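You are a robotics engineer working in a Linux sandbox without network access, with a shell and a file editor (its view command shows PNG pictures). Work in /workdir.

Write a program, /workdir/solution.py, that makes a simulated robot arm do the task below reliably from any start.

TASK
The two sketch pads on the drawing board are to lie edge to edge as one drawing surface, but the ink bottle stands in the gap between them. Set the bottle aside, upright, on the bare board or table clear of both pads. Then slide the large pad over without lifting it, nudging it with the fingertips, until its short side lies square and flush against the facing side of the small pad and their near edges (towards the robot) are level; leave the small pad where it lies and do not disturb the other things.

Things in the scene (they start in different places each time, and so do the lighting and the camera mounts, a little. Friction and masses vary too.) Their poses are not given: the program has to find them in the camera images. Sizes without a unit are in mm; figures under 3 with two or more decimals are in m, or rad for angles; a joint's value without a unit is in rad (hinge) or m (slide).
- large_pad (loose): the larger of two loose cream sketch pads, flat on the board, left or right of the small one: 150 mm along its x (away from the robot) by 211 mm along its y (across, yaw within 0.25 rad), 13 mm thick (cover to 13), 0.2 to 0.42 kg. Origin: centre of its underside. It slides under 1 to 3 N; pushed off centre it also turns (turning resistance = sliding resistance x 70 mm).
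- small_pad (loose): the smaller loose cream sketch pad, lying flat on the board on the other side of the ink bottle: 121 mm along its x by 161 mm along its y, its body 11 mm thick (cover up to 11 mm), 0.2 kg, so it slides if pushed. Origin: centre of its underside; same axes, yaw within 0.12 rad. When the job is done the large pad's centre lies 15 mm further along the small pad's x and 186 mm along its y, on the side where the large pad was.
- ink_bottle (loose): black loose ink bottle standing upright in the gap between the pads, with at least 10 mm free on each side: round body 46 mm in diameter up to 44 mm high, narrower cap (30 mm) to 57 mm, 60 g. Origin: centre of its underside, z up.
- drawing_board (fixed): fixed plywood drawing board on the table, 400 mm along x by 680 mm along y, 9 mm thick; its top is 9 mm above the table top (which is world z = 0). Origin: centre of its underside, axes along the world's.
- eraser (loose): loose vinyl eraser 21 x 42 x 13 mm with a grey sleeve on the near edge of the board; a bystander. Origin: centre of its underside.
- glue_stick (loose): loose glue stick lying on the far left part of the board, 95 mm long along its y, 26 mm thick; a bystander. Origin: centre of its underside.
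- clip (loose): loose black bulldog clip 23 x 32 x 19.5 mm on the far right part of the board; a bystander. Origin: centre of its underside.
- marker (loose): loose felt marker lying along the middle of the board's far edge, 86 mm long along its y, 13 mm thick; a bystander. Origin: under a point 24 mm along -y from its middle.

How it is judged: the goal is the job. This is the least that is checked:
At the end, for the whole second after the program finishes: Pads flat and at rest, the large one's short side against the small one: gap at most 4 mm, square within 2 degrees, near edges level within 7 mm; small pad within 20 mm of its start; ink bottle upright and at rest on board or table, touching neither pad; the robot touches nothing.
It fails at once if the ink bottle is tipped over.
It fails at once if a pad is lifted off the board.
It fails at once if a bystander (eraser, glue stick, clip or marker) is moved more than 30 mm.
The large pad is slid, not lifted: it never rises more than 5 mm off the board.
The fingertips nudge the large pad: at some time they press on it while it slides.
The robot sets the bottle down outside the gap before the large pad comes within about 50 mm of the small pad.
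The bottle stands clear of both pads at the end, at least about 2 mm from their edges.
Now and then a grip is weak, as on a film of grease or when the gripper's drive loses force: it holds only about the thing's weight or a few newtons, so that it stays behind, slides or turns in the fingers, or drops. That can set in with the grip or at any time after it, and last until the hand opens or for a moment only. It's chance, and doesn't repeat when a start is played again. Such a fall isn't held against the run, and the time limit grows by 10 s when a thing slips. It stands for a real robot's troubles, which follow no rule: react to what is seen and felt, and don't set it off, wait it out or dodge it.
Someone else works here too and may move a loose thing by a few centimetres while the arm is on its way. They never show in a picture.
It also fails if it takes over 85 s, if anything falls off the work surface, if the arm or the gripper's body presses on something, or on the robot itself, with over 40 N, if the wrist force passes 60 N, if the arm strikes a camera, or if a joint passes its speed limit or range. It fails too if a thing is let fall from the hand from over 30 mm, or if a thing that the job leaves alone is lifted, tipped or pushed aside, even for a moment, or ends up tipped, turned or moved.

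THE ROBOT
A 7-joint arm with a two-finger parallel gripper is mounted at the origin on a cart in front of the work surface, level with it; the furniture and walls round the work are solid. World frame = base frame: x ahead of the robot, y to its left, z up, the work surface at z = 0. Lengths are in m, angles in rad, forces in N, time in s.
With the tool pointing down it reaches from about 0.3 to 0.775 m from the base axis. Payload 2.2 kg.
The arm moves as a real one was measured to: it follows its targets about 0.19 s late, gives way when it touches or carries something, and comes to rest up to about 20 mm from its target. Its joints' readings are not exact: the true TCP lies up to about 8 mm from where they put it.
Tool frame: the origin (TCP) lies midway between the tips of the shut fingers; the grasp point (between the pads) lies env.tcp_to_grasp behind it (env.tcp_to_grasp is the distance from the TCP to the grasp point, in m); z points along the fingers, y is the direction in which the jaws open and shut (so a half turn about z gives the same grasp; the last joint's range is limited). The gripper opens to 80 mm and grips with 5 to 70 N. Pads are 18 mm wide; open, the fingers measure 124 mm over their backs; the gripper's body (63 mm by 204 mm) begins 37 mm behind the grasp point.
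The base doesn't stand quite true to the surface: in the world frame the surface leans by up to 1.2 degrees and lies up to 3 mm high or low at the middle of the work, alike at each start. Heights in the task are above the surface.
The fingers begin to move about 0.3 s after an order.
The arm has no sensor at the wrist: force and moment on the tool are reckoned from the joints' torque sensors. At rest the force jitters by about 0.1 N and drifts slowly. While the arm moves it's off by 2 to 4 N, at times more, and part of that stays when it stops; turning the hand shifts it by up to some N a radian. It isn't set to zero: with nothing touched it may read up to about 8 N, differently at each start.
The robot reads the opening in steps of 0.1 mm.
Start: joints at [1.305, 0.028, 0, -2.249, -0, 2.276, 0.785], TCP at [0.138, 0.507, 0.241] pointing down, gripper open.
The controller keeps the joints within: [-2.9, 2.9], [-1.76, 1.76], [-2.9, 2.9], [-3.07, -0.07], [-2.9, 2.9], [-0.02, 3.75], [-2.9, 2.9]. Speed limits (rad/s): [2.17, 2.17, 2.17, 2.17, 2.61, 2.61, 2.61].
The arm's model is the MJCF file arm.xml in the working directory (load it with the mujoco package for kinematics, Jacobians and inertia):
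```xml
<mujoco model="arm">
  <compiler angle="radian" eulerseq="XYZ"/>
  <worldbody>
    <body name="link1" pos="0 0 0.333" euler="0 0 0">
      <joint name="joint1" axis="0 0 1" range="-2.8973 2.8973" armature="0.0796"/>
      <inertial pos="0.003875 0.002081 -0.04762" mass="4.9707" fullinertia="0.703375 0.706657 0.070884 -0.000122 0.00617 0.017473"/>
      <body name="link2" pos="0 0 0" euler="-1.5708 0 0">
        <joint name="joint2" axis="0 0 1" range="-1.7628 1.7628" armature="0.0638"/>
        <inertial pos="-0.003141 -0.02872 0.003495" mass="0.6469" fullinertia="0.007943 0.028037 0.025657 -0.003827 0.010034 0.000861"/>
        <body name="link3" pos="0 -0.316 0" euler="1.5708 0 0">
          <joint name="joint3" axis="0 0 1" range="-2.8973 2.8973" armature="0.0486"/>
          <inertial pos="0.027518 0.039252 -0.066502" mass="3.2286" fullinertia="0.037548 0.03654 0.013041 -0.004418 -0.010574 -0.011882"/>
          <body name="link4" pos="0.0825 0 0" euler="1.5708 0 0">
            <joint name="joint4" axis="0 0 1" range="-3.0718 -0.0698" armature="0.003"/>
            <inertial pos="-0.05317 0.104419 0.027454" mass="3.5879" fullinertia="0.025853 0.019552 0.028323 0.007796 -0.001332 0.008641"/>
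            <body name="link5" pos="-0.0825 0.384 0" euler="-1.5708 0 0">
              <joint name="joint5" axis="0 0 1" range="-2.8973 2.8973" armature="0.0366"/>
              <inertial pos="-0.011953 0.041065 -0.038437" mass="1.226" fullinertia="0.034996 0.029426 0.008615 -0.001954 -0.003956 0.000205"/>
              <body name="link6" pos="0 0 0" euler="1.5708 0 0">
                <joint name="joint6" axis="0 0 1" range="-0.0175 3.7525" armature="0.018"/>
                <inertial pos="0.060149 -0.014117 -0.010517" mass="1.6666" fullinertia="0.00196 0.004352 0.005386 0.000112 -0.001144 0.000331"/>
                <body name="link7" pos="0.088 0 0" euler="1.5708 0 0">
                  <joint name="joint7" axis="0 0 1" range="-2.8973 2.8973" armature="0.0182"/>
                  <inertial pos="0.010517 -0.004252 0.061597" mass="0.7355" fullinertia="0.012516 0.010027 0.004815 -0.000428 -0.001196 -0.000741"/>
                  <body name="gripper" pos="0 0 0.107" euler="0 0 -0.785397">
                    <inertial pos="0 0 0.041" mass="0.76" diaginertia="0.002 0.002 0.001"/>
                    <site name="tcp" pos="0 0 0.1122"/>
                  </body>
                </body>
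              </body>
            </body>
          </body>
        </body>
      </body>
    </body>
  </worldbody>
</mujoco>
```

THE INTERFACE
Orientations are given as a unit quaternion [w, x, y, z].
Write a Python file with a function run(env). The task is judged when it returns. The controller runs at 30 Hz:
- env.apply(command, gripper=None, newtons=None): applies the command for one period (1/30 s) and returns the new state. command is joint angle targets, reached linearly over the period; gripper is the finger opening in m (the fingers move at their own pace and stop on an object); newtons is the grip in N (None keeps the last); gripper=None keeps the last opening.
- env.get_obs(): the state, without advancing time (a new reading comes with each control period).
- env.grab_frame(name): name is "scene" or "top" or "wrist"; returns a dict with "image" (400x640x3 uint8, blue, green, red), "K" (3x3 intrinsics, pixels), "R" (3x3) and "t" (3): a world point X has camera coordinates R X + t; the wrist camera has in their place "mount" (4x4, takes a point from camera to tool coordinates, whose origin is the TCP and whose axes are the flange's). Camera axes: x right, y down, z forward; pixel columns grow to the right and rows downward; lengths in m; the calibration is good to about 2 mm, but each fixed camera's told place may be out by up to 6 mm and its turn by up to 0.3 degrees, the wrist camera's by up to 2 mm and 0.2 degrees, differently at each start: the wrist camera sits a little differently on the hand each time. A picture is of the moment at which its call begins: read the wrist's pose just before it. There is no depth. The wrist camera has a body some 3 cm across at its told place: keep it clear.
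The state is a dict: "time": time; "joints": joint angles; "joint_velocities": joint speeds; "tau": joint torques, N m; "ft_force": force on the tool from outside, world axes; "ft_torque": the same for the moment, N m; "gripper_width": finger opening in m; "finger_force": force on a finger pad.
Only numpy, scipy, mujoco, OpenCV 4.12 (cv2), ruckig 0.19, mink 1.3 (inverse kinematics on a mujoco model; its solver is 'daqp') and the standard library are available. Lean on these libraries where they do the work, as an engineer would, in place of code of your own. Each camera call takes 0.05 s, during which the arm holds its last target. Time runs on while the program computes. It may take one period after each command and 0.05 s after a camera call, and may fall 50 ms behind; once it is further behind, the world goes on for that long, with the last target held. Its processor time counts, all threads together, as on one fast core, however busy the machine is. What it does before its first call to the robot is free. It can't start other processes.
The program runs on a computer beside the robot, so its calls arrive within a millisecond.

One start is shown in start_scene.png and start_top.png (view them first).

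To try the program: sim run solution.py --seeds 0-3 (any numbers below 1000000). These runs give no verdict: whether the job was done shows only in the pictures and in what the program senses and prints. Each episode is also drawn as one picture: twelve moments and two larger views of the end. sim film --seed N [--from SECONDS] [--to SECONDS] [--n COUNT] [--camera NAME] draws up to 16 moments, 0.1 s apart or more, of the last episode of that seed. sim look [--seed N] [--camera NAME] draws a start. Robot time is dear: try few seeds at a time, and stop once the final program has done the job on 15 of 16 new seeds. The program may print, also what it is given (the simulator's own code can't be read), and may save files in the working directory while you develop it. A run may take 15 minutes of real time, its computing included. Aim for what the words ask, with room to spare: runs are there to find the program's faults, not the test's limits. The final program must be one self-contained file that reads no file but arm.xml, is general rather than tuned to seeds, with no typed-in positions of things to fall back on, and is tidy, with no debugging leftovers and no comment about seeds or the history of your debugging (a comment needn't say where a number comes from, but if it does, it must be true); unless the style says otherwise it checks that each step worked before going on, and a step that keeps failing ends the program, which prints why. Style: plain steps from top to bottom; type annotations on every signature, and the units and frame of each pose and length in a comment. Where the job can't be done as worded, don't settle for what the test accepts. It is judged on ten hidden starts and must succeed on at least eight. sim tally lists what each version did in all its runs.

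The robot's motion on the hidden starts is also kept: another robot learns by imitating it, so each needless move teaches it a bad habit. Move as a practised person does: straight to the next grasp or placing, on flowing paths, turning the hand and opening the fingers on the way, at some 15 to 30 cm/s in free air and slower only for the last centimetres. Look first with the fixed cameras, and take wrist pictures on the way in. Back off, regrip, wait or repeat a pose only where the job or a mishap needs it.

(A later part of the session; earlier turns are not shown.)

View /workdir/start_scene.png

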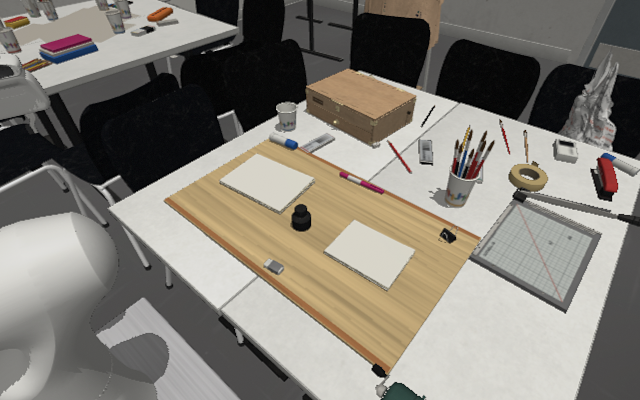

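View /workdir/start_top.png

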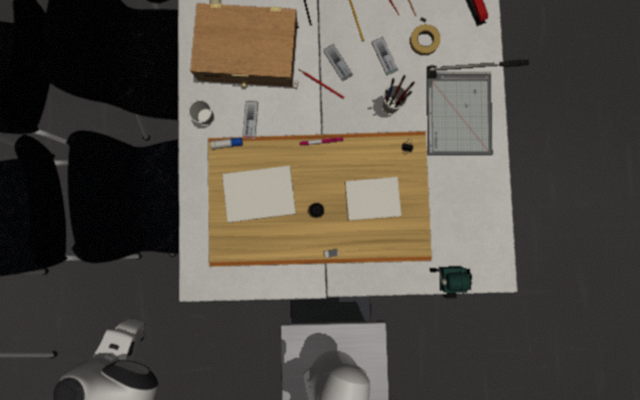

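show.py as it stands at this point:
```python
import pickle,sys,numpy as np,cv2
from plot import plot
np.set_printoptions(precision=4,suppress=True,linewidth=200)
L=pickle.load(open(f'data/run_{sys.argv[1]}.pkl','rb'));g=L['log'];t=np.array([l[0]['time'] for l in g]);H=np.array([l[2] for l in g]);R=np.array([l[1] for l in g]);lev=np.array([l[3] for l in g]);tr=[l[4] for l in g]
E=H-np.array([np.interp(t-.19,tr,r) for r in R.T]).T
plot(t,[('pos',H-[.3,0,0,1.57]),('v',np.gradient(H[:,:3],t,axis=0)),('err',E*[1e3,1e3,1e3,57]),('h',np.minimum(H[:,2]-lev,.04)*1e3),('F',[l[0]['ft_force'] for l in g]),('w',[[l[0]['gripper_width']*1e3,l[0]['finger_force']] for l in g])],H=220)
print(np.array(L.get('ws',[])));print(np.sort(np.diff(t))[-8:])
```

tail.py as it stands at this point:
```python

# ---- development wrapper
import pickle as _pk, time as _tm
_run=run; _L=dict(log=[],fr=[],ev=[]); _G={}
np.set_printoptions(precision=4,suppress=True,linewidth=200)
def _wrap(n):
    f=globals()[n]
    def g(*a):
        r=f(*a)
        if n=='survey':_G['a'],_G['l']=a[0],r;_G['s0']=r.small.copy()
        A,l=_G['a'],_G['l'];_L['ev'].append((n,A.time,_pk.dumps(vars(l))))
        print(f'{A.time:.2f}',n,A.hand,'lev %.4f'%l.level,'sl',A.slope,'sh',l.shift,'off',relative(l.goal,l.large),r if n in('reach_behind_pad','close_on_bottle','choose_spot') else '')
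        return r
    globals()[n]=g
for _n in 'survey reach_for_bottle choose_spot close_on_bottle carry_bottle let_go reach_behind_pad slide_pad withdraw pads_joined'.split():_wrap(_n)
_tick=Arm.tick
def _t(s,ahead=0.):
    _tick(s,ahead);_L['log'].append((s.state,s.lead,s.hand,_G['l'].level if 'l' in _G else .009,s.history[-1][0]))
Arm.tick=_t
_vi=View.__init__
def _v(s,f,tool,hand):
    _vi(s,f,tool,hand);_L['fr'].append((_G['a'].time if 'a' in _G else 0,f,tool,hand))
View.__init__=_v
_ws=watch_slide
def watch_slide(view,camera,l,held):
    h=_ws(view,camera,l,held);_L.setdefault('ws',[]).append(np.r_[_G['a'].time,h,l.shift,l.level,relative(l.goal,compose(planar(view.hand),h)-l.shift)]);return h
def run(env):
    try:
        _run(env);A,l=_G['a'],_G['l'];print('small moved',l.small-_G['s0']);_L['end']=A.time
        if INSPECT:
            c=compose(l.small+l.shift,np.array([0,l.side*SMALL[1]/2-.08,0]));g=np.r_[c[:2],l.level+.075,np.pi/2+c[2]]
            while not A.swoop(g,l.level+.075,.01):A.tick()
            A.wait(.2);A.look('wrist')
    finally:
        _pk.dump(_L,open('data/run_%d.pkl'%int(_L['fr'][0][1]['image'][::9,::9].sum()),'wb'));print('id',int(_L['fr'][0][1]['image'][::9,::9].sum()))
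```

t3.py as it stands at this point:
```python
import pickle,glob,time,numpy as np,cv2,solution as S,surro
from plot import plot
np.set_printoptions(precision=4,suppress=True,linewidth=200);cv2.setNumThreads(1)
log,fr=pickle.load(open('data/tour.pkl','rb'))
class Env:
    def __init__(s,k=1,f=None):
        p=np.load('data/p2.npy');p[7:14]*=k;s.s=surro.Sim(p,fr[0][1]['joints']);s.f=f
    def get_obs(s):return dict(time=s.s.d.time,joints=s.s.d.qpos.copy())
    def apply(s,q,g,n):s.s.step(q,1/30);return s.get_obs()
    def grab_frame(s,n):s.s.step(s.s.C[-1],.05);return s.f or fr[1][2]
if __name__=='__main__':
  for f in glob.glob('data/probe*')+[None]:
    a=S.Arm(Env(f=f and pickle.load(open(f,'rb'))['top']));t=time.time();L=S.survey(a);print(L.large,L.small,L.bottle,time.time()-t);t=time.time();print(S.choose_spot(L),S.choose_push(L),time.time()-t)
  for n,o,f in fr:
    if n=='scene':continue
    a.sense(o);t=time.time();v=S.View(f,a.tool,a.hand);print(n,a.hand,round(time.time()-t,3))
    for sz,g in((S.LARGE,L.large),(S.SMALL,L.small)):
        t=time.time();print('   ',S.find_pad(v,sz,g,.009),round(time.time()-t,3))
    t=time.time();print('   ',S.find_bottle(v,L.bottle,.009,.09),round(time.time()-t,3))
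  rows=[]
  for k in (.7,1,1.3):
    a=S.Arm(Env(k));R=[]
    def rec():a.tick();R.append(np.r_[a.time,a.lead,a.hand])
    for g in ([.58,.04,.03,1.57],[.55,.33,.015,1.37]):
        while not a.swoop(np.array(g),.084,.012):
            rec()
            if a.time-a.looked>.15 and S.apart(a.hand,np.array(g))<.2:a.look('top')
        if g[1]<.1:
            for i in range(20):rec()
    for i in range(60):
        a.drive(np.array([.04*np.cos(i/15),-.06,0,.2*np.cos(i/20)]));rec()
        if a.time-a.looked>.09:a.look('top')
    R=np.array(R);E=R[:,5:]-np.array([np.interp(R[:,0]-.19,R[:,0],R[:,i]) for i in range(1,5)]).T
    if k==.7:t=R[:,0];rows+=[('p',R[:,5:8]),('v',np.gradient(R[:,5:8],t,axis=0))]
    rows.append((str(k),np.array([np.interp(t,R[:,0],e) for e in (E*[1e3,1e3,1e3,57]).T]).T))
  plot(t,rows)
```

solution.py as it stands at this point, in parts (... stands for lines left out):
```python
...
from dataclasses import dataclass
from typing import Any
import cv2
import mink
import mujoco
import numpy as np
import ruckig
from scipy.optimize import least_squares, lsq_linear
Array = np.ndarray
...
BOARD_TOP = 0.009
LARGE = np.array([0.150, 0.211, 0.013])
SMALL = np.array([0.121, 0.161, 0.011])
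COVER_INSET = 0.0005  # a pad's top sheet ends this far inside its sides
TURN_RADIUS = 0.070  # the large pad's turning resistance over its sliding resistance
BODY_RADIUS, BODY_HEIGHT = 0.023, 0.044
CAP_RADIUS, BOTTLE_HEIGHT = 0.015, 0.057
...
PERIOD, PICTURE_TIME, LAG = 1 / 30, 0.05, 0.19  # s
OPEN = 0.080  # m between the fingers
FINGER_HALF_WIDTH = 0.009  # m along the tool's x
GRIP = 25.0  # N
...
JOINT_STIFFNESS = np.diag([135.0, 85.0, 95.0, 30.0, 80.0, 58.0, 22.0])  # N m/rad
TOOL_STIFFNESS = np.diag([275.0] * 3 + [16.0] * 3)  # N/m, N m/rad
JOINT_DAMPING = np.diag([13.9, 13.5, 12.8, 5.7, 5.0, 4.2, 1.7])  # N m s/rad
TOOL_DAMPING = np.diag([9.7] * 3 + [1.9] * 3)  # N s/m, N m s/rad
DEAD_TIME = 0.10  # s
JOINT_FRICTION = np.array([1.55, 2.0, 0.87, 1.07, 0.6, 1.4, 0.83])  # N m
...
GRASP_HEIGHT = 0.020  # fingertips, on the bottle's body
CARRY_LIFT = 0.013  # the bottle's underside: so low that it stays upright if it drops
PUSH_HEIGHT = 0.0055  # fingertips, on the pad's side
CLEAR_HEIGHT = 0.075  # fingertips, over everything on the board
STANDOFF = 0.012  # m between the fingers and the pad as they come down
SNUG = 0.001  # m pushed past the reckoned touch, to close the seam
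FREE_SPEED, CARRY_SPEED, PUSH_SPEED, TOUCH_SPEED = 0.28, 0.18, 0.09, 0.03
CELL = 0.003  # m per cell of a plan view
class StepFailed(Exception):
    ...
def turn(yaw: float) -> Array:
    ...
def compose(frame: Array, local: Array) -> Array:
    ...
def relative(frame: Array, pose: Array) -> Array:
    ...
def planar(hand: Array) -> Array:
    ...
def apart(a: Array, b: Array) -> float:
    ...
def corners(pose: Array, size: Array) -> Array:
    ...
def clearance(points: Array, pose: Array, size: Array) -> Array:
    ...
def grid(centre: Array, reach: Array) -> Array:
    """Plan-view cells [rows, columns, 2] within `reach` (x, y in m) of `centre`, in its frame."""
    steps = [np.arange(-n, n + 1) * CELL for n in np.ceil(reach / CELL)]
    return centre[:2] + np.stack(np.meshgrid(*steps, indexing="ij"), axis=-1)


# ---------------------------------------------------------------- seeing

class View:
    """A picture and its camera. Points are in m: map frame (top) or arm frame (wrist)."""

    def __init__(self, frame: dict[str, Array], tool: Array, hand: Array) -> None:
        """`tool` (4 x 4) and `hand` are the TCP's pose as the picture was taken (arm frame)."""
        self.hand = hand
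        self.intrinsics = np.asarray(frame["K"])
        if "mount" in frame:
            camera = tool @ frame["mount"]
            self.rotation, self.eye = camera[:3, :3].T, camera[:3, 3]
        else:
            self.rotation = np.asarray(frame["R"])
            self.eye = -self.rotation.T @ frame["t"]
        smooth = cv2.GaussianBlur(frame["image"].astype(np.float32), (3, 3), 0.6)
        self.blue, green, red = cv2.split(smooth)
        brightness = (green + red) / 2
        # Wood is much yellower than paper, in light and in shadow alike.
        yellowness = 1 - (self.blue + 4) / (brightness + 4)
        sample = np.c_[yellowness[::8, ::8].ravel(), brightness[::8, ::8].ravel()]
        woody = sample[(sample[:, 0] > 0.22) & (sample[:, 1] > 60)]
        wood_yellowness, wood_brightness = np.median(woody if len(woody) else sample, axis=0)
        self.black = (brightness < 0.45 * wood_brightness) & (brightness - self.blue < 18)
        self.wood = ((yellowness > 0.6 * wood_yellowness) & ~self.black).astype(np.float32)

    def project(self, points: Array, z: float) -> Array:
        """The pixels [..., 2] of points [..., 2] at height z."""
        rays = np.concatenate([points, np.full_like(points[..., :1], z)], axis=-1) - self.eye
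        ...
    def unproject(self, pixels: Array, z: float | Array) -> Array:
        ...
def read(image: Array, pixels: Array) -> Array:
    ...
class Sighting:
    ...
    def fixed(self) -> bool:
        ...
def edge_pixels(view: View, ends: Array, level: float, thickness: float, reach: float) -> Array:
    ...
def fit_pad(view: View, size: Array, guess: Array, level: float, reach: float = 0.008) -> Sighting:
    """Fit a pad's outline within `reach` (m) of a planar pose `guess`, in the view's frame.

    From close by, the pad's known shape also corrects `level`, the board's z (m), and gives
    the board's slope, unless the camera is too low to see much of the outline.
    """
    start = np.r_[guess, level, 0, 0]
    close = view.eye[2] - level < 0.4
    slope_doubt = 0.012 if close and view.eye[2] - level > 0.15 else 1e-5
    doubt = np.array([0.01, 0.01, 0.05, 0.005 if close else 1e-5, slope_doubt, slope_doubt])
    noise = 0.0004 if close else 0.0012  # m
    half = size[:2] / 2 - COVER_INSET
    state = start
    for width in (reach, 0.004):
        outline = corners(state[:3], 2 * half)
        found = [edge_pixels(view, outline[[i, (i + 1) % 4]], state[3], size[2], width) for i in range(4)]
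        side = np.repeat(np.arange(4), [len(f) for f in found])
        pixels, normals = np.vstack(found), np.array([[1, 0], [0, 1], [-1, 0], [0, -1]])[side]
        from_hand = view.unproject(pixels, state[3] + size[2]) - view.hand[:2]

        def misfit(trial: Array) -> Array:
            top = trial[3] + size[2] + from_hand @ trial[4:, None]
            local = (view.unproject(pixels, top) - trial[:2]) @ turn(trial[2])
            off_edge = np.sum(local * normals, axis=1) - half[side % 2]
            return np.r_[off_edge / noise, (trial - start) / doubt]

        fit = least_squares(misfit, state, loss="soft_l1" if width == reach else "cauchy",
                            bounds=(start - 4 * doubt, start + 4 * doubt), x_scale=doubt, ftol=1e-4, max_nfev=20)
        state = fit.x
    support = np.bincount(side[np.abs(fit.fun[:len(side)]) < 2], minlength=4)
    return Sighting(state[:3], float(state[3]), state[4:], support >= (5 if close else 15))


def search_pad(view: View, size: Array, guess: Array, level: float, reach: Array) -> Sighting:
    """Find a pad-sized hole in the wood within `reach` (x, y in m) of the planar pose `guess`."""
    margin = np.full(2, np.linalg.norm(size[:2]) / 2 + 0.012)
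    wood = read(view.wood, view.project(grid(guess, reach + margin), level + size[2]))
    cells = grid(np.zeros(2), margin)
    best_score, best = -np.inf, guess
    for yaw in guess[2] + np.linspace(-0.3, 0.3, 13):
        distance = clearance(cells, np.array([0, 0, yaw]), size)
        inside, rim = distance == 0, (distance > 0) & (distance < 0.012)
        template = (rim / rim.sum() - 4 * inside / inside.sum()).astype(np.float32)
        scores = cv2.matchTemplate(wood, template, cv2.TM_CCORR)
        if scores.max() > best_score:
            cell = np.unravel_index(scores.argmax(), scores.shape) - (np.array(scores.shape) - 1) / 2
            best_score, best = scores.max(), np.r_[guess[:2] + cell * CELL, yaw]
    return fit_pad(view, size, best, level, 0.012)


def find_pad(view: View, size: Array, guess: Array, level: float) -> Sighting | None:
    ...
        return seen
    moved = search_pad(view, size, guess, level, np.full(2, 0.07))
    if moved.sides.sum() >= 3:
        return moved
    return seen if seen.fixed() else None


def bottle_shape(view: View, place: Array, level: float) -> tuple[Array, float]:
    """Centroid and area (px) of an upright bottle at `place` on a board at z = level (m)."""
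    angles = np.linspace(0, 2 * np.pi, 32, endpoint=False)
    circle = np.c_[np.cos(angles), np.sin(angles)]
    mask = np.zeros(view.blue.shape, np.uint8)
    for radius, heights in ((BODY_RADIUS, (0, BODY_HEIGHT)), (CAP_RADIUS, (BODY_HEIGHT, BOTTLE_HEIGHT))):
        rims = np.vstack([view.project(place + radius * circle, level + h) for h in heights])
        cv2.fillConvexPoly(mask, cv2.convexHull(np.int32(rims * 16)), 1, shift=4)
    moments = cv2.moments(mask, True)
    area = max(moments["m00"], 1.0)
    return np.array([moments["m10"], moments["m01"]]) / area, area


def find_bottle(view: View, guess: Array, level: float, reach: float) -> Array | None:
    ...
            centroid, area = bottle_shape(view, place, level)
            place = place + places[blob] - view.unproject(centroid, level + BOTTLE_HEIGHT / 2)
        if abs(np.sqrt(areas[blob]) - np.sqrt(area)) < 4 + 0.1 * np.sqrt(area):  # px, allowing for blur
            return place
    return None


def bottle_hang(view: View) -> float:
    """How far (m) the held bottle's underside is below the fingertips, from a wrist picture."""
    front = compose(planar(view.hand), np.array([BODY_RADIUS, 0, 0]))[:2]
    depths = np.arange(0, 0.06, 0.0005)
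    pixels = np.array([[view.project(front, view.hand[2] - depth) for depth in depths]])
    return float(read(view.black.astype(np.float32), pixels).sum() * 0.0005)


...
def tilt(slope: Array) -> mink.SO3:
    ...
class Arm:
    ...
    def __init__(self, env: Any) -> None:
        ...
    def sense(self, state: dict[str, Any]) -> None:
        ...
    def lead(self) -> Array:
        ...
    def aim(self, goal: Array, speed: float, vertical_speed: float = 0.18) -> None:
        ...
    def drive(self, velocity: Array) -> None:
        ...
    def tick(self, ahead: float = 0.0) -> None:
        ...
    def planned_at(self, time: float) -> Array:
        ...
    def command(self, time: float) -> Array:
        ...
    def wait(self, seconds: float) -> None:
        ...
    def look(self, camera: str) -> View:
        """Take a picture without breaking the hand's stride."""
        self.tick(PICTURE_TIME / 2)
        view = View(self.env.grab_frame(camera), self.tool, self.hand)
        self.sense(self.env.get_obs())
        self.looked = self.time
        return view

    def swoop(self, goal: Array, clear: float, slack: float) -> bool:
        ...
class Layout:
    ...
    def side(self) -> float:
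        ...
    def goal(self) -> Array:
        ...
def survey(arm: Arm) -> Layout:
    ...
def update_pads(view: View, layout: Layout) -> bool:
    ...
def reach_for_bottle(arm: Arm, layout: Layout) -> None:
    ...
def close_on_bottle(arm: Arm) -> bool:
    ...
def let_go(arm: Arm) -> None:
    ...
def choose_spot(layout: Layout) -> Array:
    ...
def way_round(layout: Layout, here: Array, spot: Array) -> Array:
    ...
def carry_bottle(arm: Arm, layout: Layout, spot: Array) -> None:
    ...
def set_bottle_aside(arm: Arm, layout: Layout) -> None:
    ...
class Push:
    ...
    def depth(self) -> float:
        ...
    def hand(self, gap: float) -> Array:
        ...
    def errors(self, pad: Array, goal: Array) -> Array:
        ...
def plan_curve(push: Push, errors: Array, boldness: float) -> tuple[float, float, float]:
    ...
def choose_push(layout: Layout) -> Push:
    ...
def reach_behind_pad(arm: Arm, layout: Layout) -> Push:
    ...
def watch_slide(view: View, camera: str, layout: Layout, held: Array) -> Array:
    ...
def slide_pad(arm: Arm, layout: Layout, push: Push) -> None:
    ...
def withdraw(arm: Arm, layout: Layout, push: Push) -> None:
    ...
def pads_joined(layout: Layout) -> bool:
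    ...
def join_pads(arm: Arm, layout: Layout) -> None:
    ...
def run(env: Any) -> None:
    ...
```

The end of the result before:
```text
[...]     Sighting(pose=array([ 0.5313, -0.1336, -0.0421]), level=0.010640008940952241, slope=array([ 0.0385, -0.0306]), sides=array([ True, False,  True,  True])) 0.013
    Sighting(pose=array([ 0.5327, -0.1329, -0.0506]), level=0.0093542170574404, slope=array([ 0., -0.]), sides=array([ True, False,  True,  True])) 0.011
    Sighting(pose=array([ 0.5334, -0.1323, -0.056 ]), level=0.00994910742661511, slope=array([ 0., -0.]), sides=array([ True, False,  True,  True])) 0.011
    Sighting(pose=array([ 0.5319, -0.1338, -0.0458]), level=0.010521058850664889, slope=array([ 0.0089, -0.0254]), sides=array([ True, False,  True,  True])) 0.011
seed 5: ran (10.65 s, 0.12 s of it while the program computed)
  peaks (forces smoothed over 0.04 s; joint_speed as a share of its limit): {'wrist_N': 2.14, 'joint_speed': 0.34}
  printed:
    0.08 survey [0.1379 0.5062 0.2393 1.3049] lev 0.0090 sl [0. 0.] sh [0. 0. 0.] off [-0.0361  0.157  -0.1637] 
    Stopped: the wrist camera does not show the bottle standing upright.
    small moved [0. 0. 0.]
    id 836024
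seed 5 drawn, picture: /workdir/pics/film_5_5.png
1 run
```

```bash
cd /workdir; python show.py 836024; cat > t6.py <<'E'
import pickle,sys,numpy as np,cv2,solution as S
np.set_printoptions(precision=4,suppress=True,linewidth=200)
L=pickle.load(open(f'data/run_{sys.argv[1]}.pkl','rb'));l=pickle.loads(L['ev'][0][2]);print(len(L['fr']),l['bottle'])
for t,f,tool,hand in L['fr'][:14]:
    v=S.View(f,tool,hand);print(round(t,2),hand,S.find_bottle(v,l['bottle'],.009,.09))
E
python t6.py 836024
```

View /workdir/p.png

```text
[]
[0.0833 0.0834 0.0834 0.0834 0.0834 0.0834 0.1417 0.1417]
26 [0.5815 0.0434]
0 [0.1378 0.5062 0.2393 1.305 ] [0.5815 0.0434]
2.08 [0.4541 0.1773 0.1525 1.5727] [ 0.545  -0.0644]
2.38 [0.5073 0.1205 0.1305 1.5732] None
2.63 [0.5329 0.0427 0.1261 1.5699] [0.5866 0.047 ]
2.88 [ 0.5383 -0.0242  0.1115  1.5676] [0.5845 0.0455]
3.13 [ 0.544  -0.0584  0.0954  1.573 ] [0.5843 0.0453]
3.38 [ 0.5431 -0.0661  0.0717  1.566 ] None
3.67 [ 0.547  -0.0662  0.0399  1.5685] None
3.92 [ 0.5444 -0.0658  0.0307  1.5691] None
4.17 [ 0.5474 -0.0662  0.0423  1.5692] None
4.42 [ 0.544  -0.0642  0.0801  1.5727] [0.5835 0.0439]
4.67 [ 0.5426 -0.0618  0.1208  1.5765] [0.5835 0.045 ]
4.92 [ 0.5436 -0.0621  0.1328  1.5762] [0.5834 0.045 ]
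5.17 [ 0.5436 -0.0629  0.1329  1.5741] [0.5834 0.0449]
```

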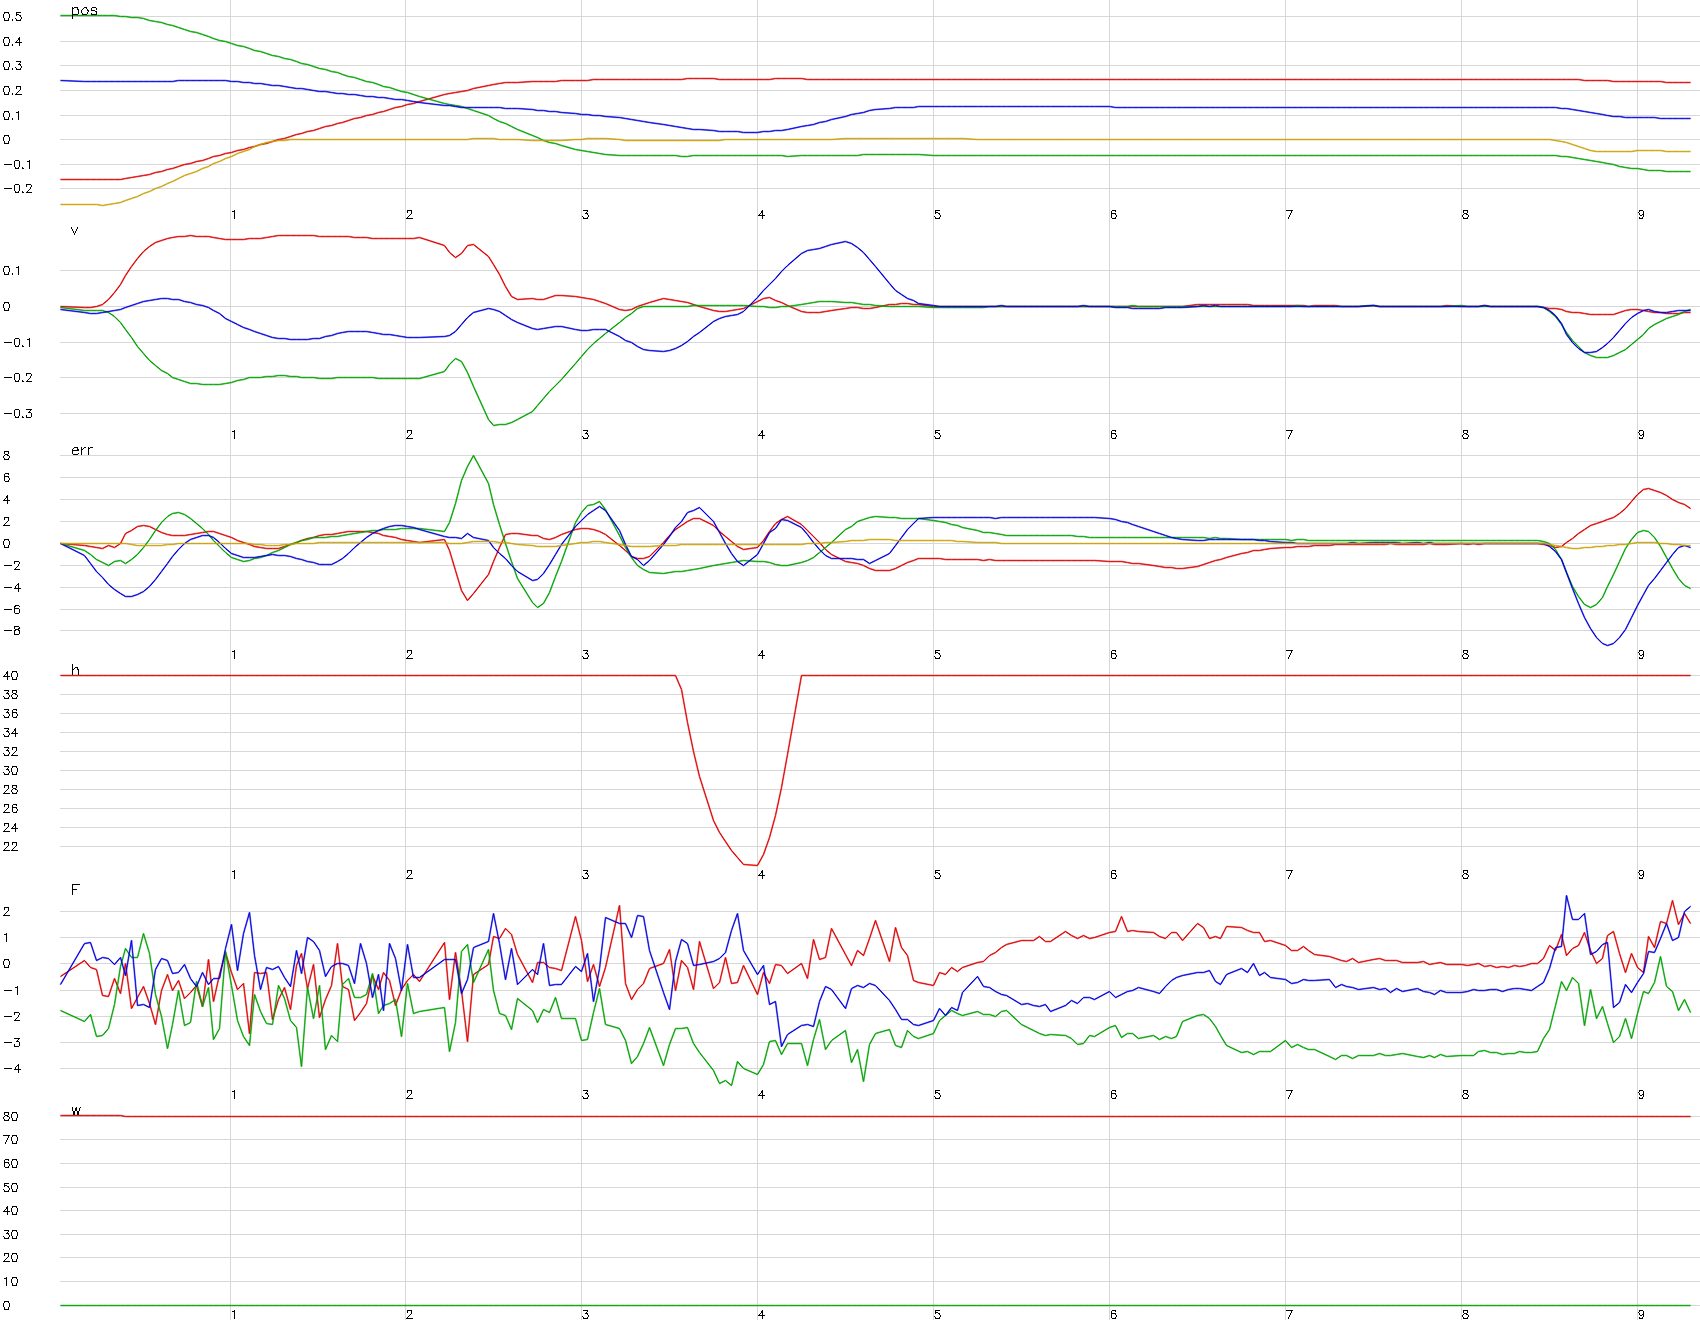

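```bash
cd /workdir; cat > ed.py <<'E'
s=open('solution.py').read()
def rep(a,b):
    global s
    assert s.count(a)==1,a
    s=s.replace(a,b)
def between(a,b,new):
    global s
    i=s.index(a);j=s.index(b,i);s=s[:i]+new+s[j:]
def save():open('solution.py','w').write(s)
E
python - <<'E'
from ed import *
rep('''tool: Array, hand: Array) -> None:
        """`tool` (4 x 4) and `hand` are the TCP's pose as the picture was taken (arm frame)."""''','''tool: Array, hand: Array, opening: float) -> None:
        """`tool` (4 x 4) and `hand` are the TCP's pose (arm frame), `opening` the fingers' (m)."""''')
rep('''        self.wood = ((yellowness > 0.6 * wood_yellowness) & ~self.black).astype(np.float32)
''','''        self.wood = ((yellowness > 0.6 * wood_yellowness) & ~self.black).astype(np.float32)
        self.fingers = finger_mask(frame, opening)
        for layer in (self.blue, self.black, self.wood):
            layer[self.fingers] = 0
''')
rep("class View:",'''def finger_mask(frame: dict[str, Array], opening: float) -> Array:
    """The pixels of a wrist picture that the fingers hide at an `opening` (m); none in a top one."""
    mask = np.zeros(frame["image"].shape[:2], np.uint8)
    if "mount" in frame:
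        to_pixels = frame["K"] @ np.linalg.inv(frame["mount"])[:3]
        profile = [(-0.002, 0.002), (0.014, 0.002), (0.03, -0.04), (-0.002, -0.04)]  # y, z (m), tool frame
        for side in (-1, 1):
            points = [[x, side * (opening / 2 + y), z, 1] for y, z in profile for x in (-0.012, 0.012)]
            scaled = points @ to_pixels.T
            cv2.fillConvexPoly(mask, cv2.convexHull(np.int32(scaled[:, :2] / scaled[:, 2:])), 1)
    return mask > 0


class View:''')
rep('self.tool, self.hand)\n        self.sense','self.tool, self.hand, self.state["gripper_width"])\n        self.sense')
between("def bottle_shape","def bottle_hang",'''def bottle_shape(view: View, place: Array, level: float) -> Array:
    """The pixel mask of an upright bottle at [x, y] `place` on a board at z = level (m, view's frame)."""
    angles = np.linspace(0, 2 * np.pi, 32, endpoint=False)
    circle = np.c_[np.cos(angles), np.sin(angles)]
    mask = np.zeros(view.blue.shape, np.uint8)
    for radius, heights in ((BODY_RADIUS, (0, BODY_HEIGHT)), (CAP_RADIUS, (BODY_HEIGHT, BOTTLE_HEIGHT))):
        rims = np.vstack([view.project(place + radius * circle, level + h) for h in heights])
        cv2.fillConvexPoly(mask, cv2.convexHull(np.int32(rims * 16)), 1, shift=4)
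    return mask > 0


def find_bottle(view: View, guess: Array, level: float, reach: float) -> Array | None:
    """The [x, y] (m, view's frame) of an upright bottle within `reach` (m) of `guess`."""
    black = cv2.morphologyEx(view.black.astype(np.uint8), cv2.MORPH_CLOSE, np.ones((3, 3)))
    _, labels, stats, centroids = cv2.connectedComponentsWithStats(black)
    places = view.unproject(centroids, level + BOTTLE_HEIGHT / 2)
    distances = np.linalg.norm(places - guess, axis=1)
    areas = stats[:, cv2.CC_STAT_AREA]  # px
    for blob in np.argsort(distances):
        if blob == 0 or distances[blob] > reach or areas[blob] < 50:
            continue
        place = places[blob]
        for _ in range(4):
            shape = bottle_shape(view, place, level)
            shown = cv2.moments(np.uint8(shape & ~view.fingers), True)
            centroid = np.array([shown["m10"], shown["m01"]]) / max(shown["m00"], 1)
            place = place + places[blob] - view.unproject(centroid, level + BOTTLE_HEIGHT / 2)
        overlap = np.count_nonzero(labels[shape] == blob)
        filled = np.sqrt(overlap) > 0.9 * np.sqrt(shown["m00"]) - 3  # px, allowing for blur
        if filled and overlap > 0.88 * areas[blob] and shown["m00"] > 0.7 * np.count_nonzero(shape):
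            return place
    return None


''')
rep("bounds=(start - 4 * doubt, start + 4 * doubt), x_scale=doubt, ftol=1e-4, max_nfev=20)\n        state = fit.x\n","x_scale=doubt, ftol=1e-3, max_nfev=12)\n        state = fit.x\n        if np.any(np.abs(state - start) > 6 * doubt):\n            return Sighting(guess, level, np.zeros(2), np.zeros(4, bool))\n")
rep("np.linspace(-0.3, 0.3, 13)","np.linspace(-0.28, 0.28, 9)")
save()
E
sed -i 's/def _v(s,f,tool,hand)/def _v(s,f,tool,hand,w)/; s/_vi(s,f,tool,hand)/_vi(s,f,tool,hand,w)/; s/,f,tool,hand))/,f,tool,hand,w))/' tail.py
sed -i 's/a.tool,a.hand)/a.tool,a.hand,.08)/' t3.py; sed -i 's/S.View(f,tool,hand)/S.View(f,tool,hand,.08)/' t6.py
cat >> t6.py <<'E'
o=[]
import time
for t,f,tool,hand in L['fr'][1:5]:
    v=S.View(f,tool,hand,.08);im=f['image'].copy();im[v.fingers,2]=200;im[v.black,1]=200;o.append(im);t=time.time();print(S.find_pad(v,S.LARGE,l['large'],.009),time.time()-t)
cv2.imwrite('m.png',np.vstack([np.hstack(o[:2]),np.hstack(o[2:])]))
E
python t6.py 836024;python t3.py | grep -A3 ^wrist | grep -v -e None -e '^--'
```

View /workdir/m.png

```text
26 [0.5815 0.0434]
0 [0.1378 0.5062 0.2393 1.305 ] [0.5815 0.0434]
2.08 [0.4541 0.1773 0.1525 1.5727] None
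2.38 [0.5073 0.1205 0.1305 1.5732] None
2.63 [0.5329 0.0427 0.1261 1.5699] [0.5866 0.047 ]
2.88 [ 0.5383 -0.0242  0.1115  1.5676] [0.5845 0.0455]
3.13 [ 0.544  -0.0584  0.0954  1.573 ] [0.5843 0.0453]
3.38 [ 0.5431 -0.0661  0.0717  1.566 ] None
3.67 [ 0.547  -0.0662  0.0399  1.5685] None
3.92 [ 0.5444 -0.0658  0.0307  1.5691] None
4.17 [ 0.5474 -0.0662  0.0423  1.5692] None
4.42 [ 0.544  -0.0642  0.0801  1.5727] [0.5835 0.0439]
4.67 [ 0.5426 -0.0618  0.1208  1.5765] [0.5835 0.045 ]
4.92 [ 0.5436 -0.0621  0.1328  1.5762] [0.5834 0.045 ]
5.17 [ 0.5436 -0.0629  0.1329  1.5741] [0.5834 0.0449]
Sighting(pose=array([ 0.5345,  0.2197, -0.2041]), level=0.009983920244755423, slope=array([ 0.0483, -0.0014]), sides=array([False, False,  True,  True])) 0.05913877487182617
Sighting(pose=array([ 0.533 ,  0.216 , -0.2065]), level=0.008574414421957239, slope=array([ 0.0534, -0.0205]), sides=array([ True, False,  True,  True])) 0.011797428131103516
Sighting(pose=array([ 0.5292,  0.2162, -0.2104]), level=0.010606191328655961, slope=array([ 0.0011, -0.0057]), sides=array([ True, False,  True,  True])) 0.008062362670898438
None 0.015166521072387695
Traceback (most recent call last):
  File "/workdir/t3.py", line 13, in <module>
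    a=S.Arm(Env(f=f and pickle.load(open(f,'rb'))['top']));t=time.time();L=S.survey(a);print(L.large,L.small,L.bottle,time.time()-t);t=time.time();print(S.choose_spot(L),S.choose_push(L),time.time()-t)
                                                                           ~~~~~~~~^^^
  File "/workdir/solution.py", line 464, in survey
    view = arm.look("top")
  File "/workdir/solution.py", line 415, in look
    view = View(self.env.grab_frame(camera), self.tool, self.hand, self.state["gripper_width"])
                                                                   ~~~~~~~~~~^^^^^^^^^^^^^^^^^
KeyError: 'gripper_width'
```

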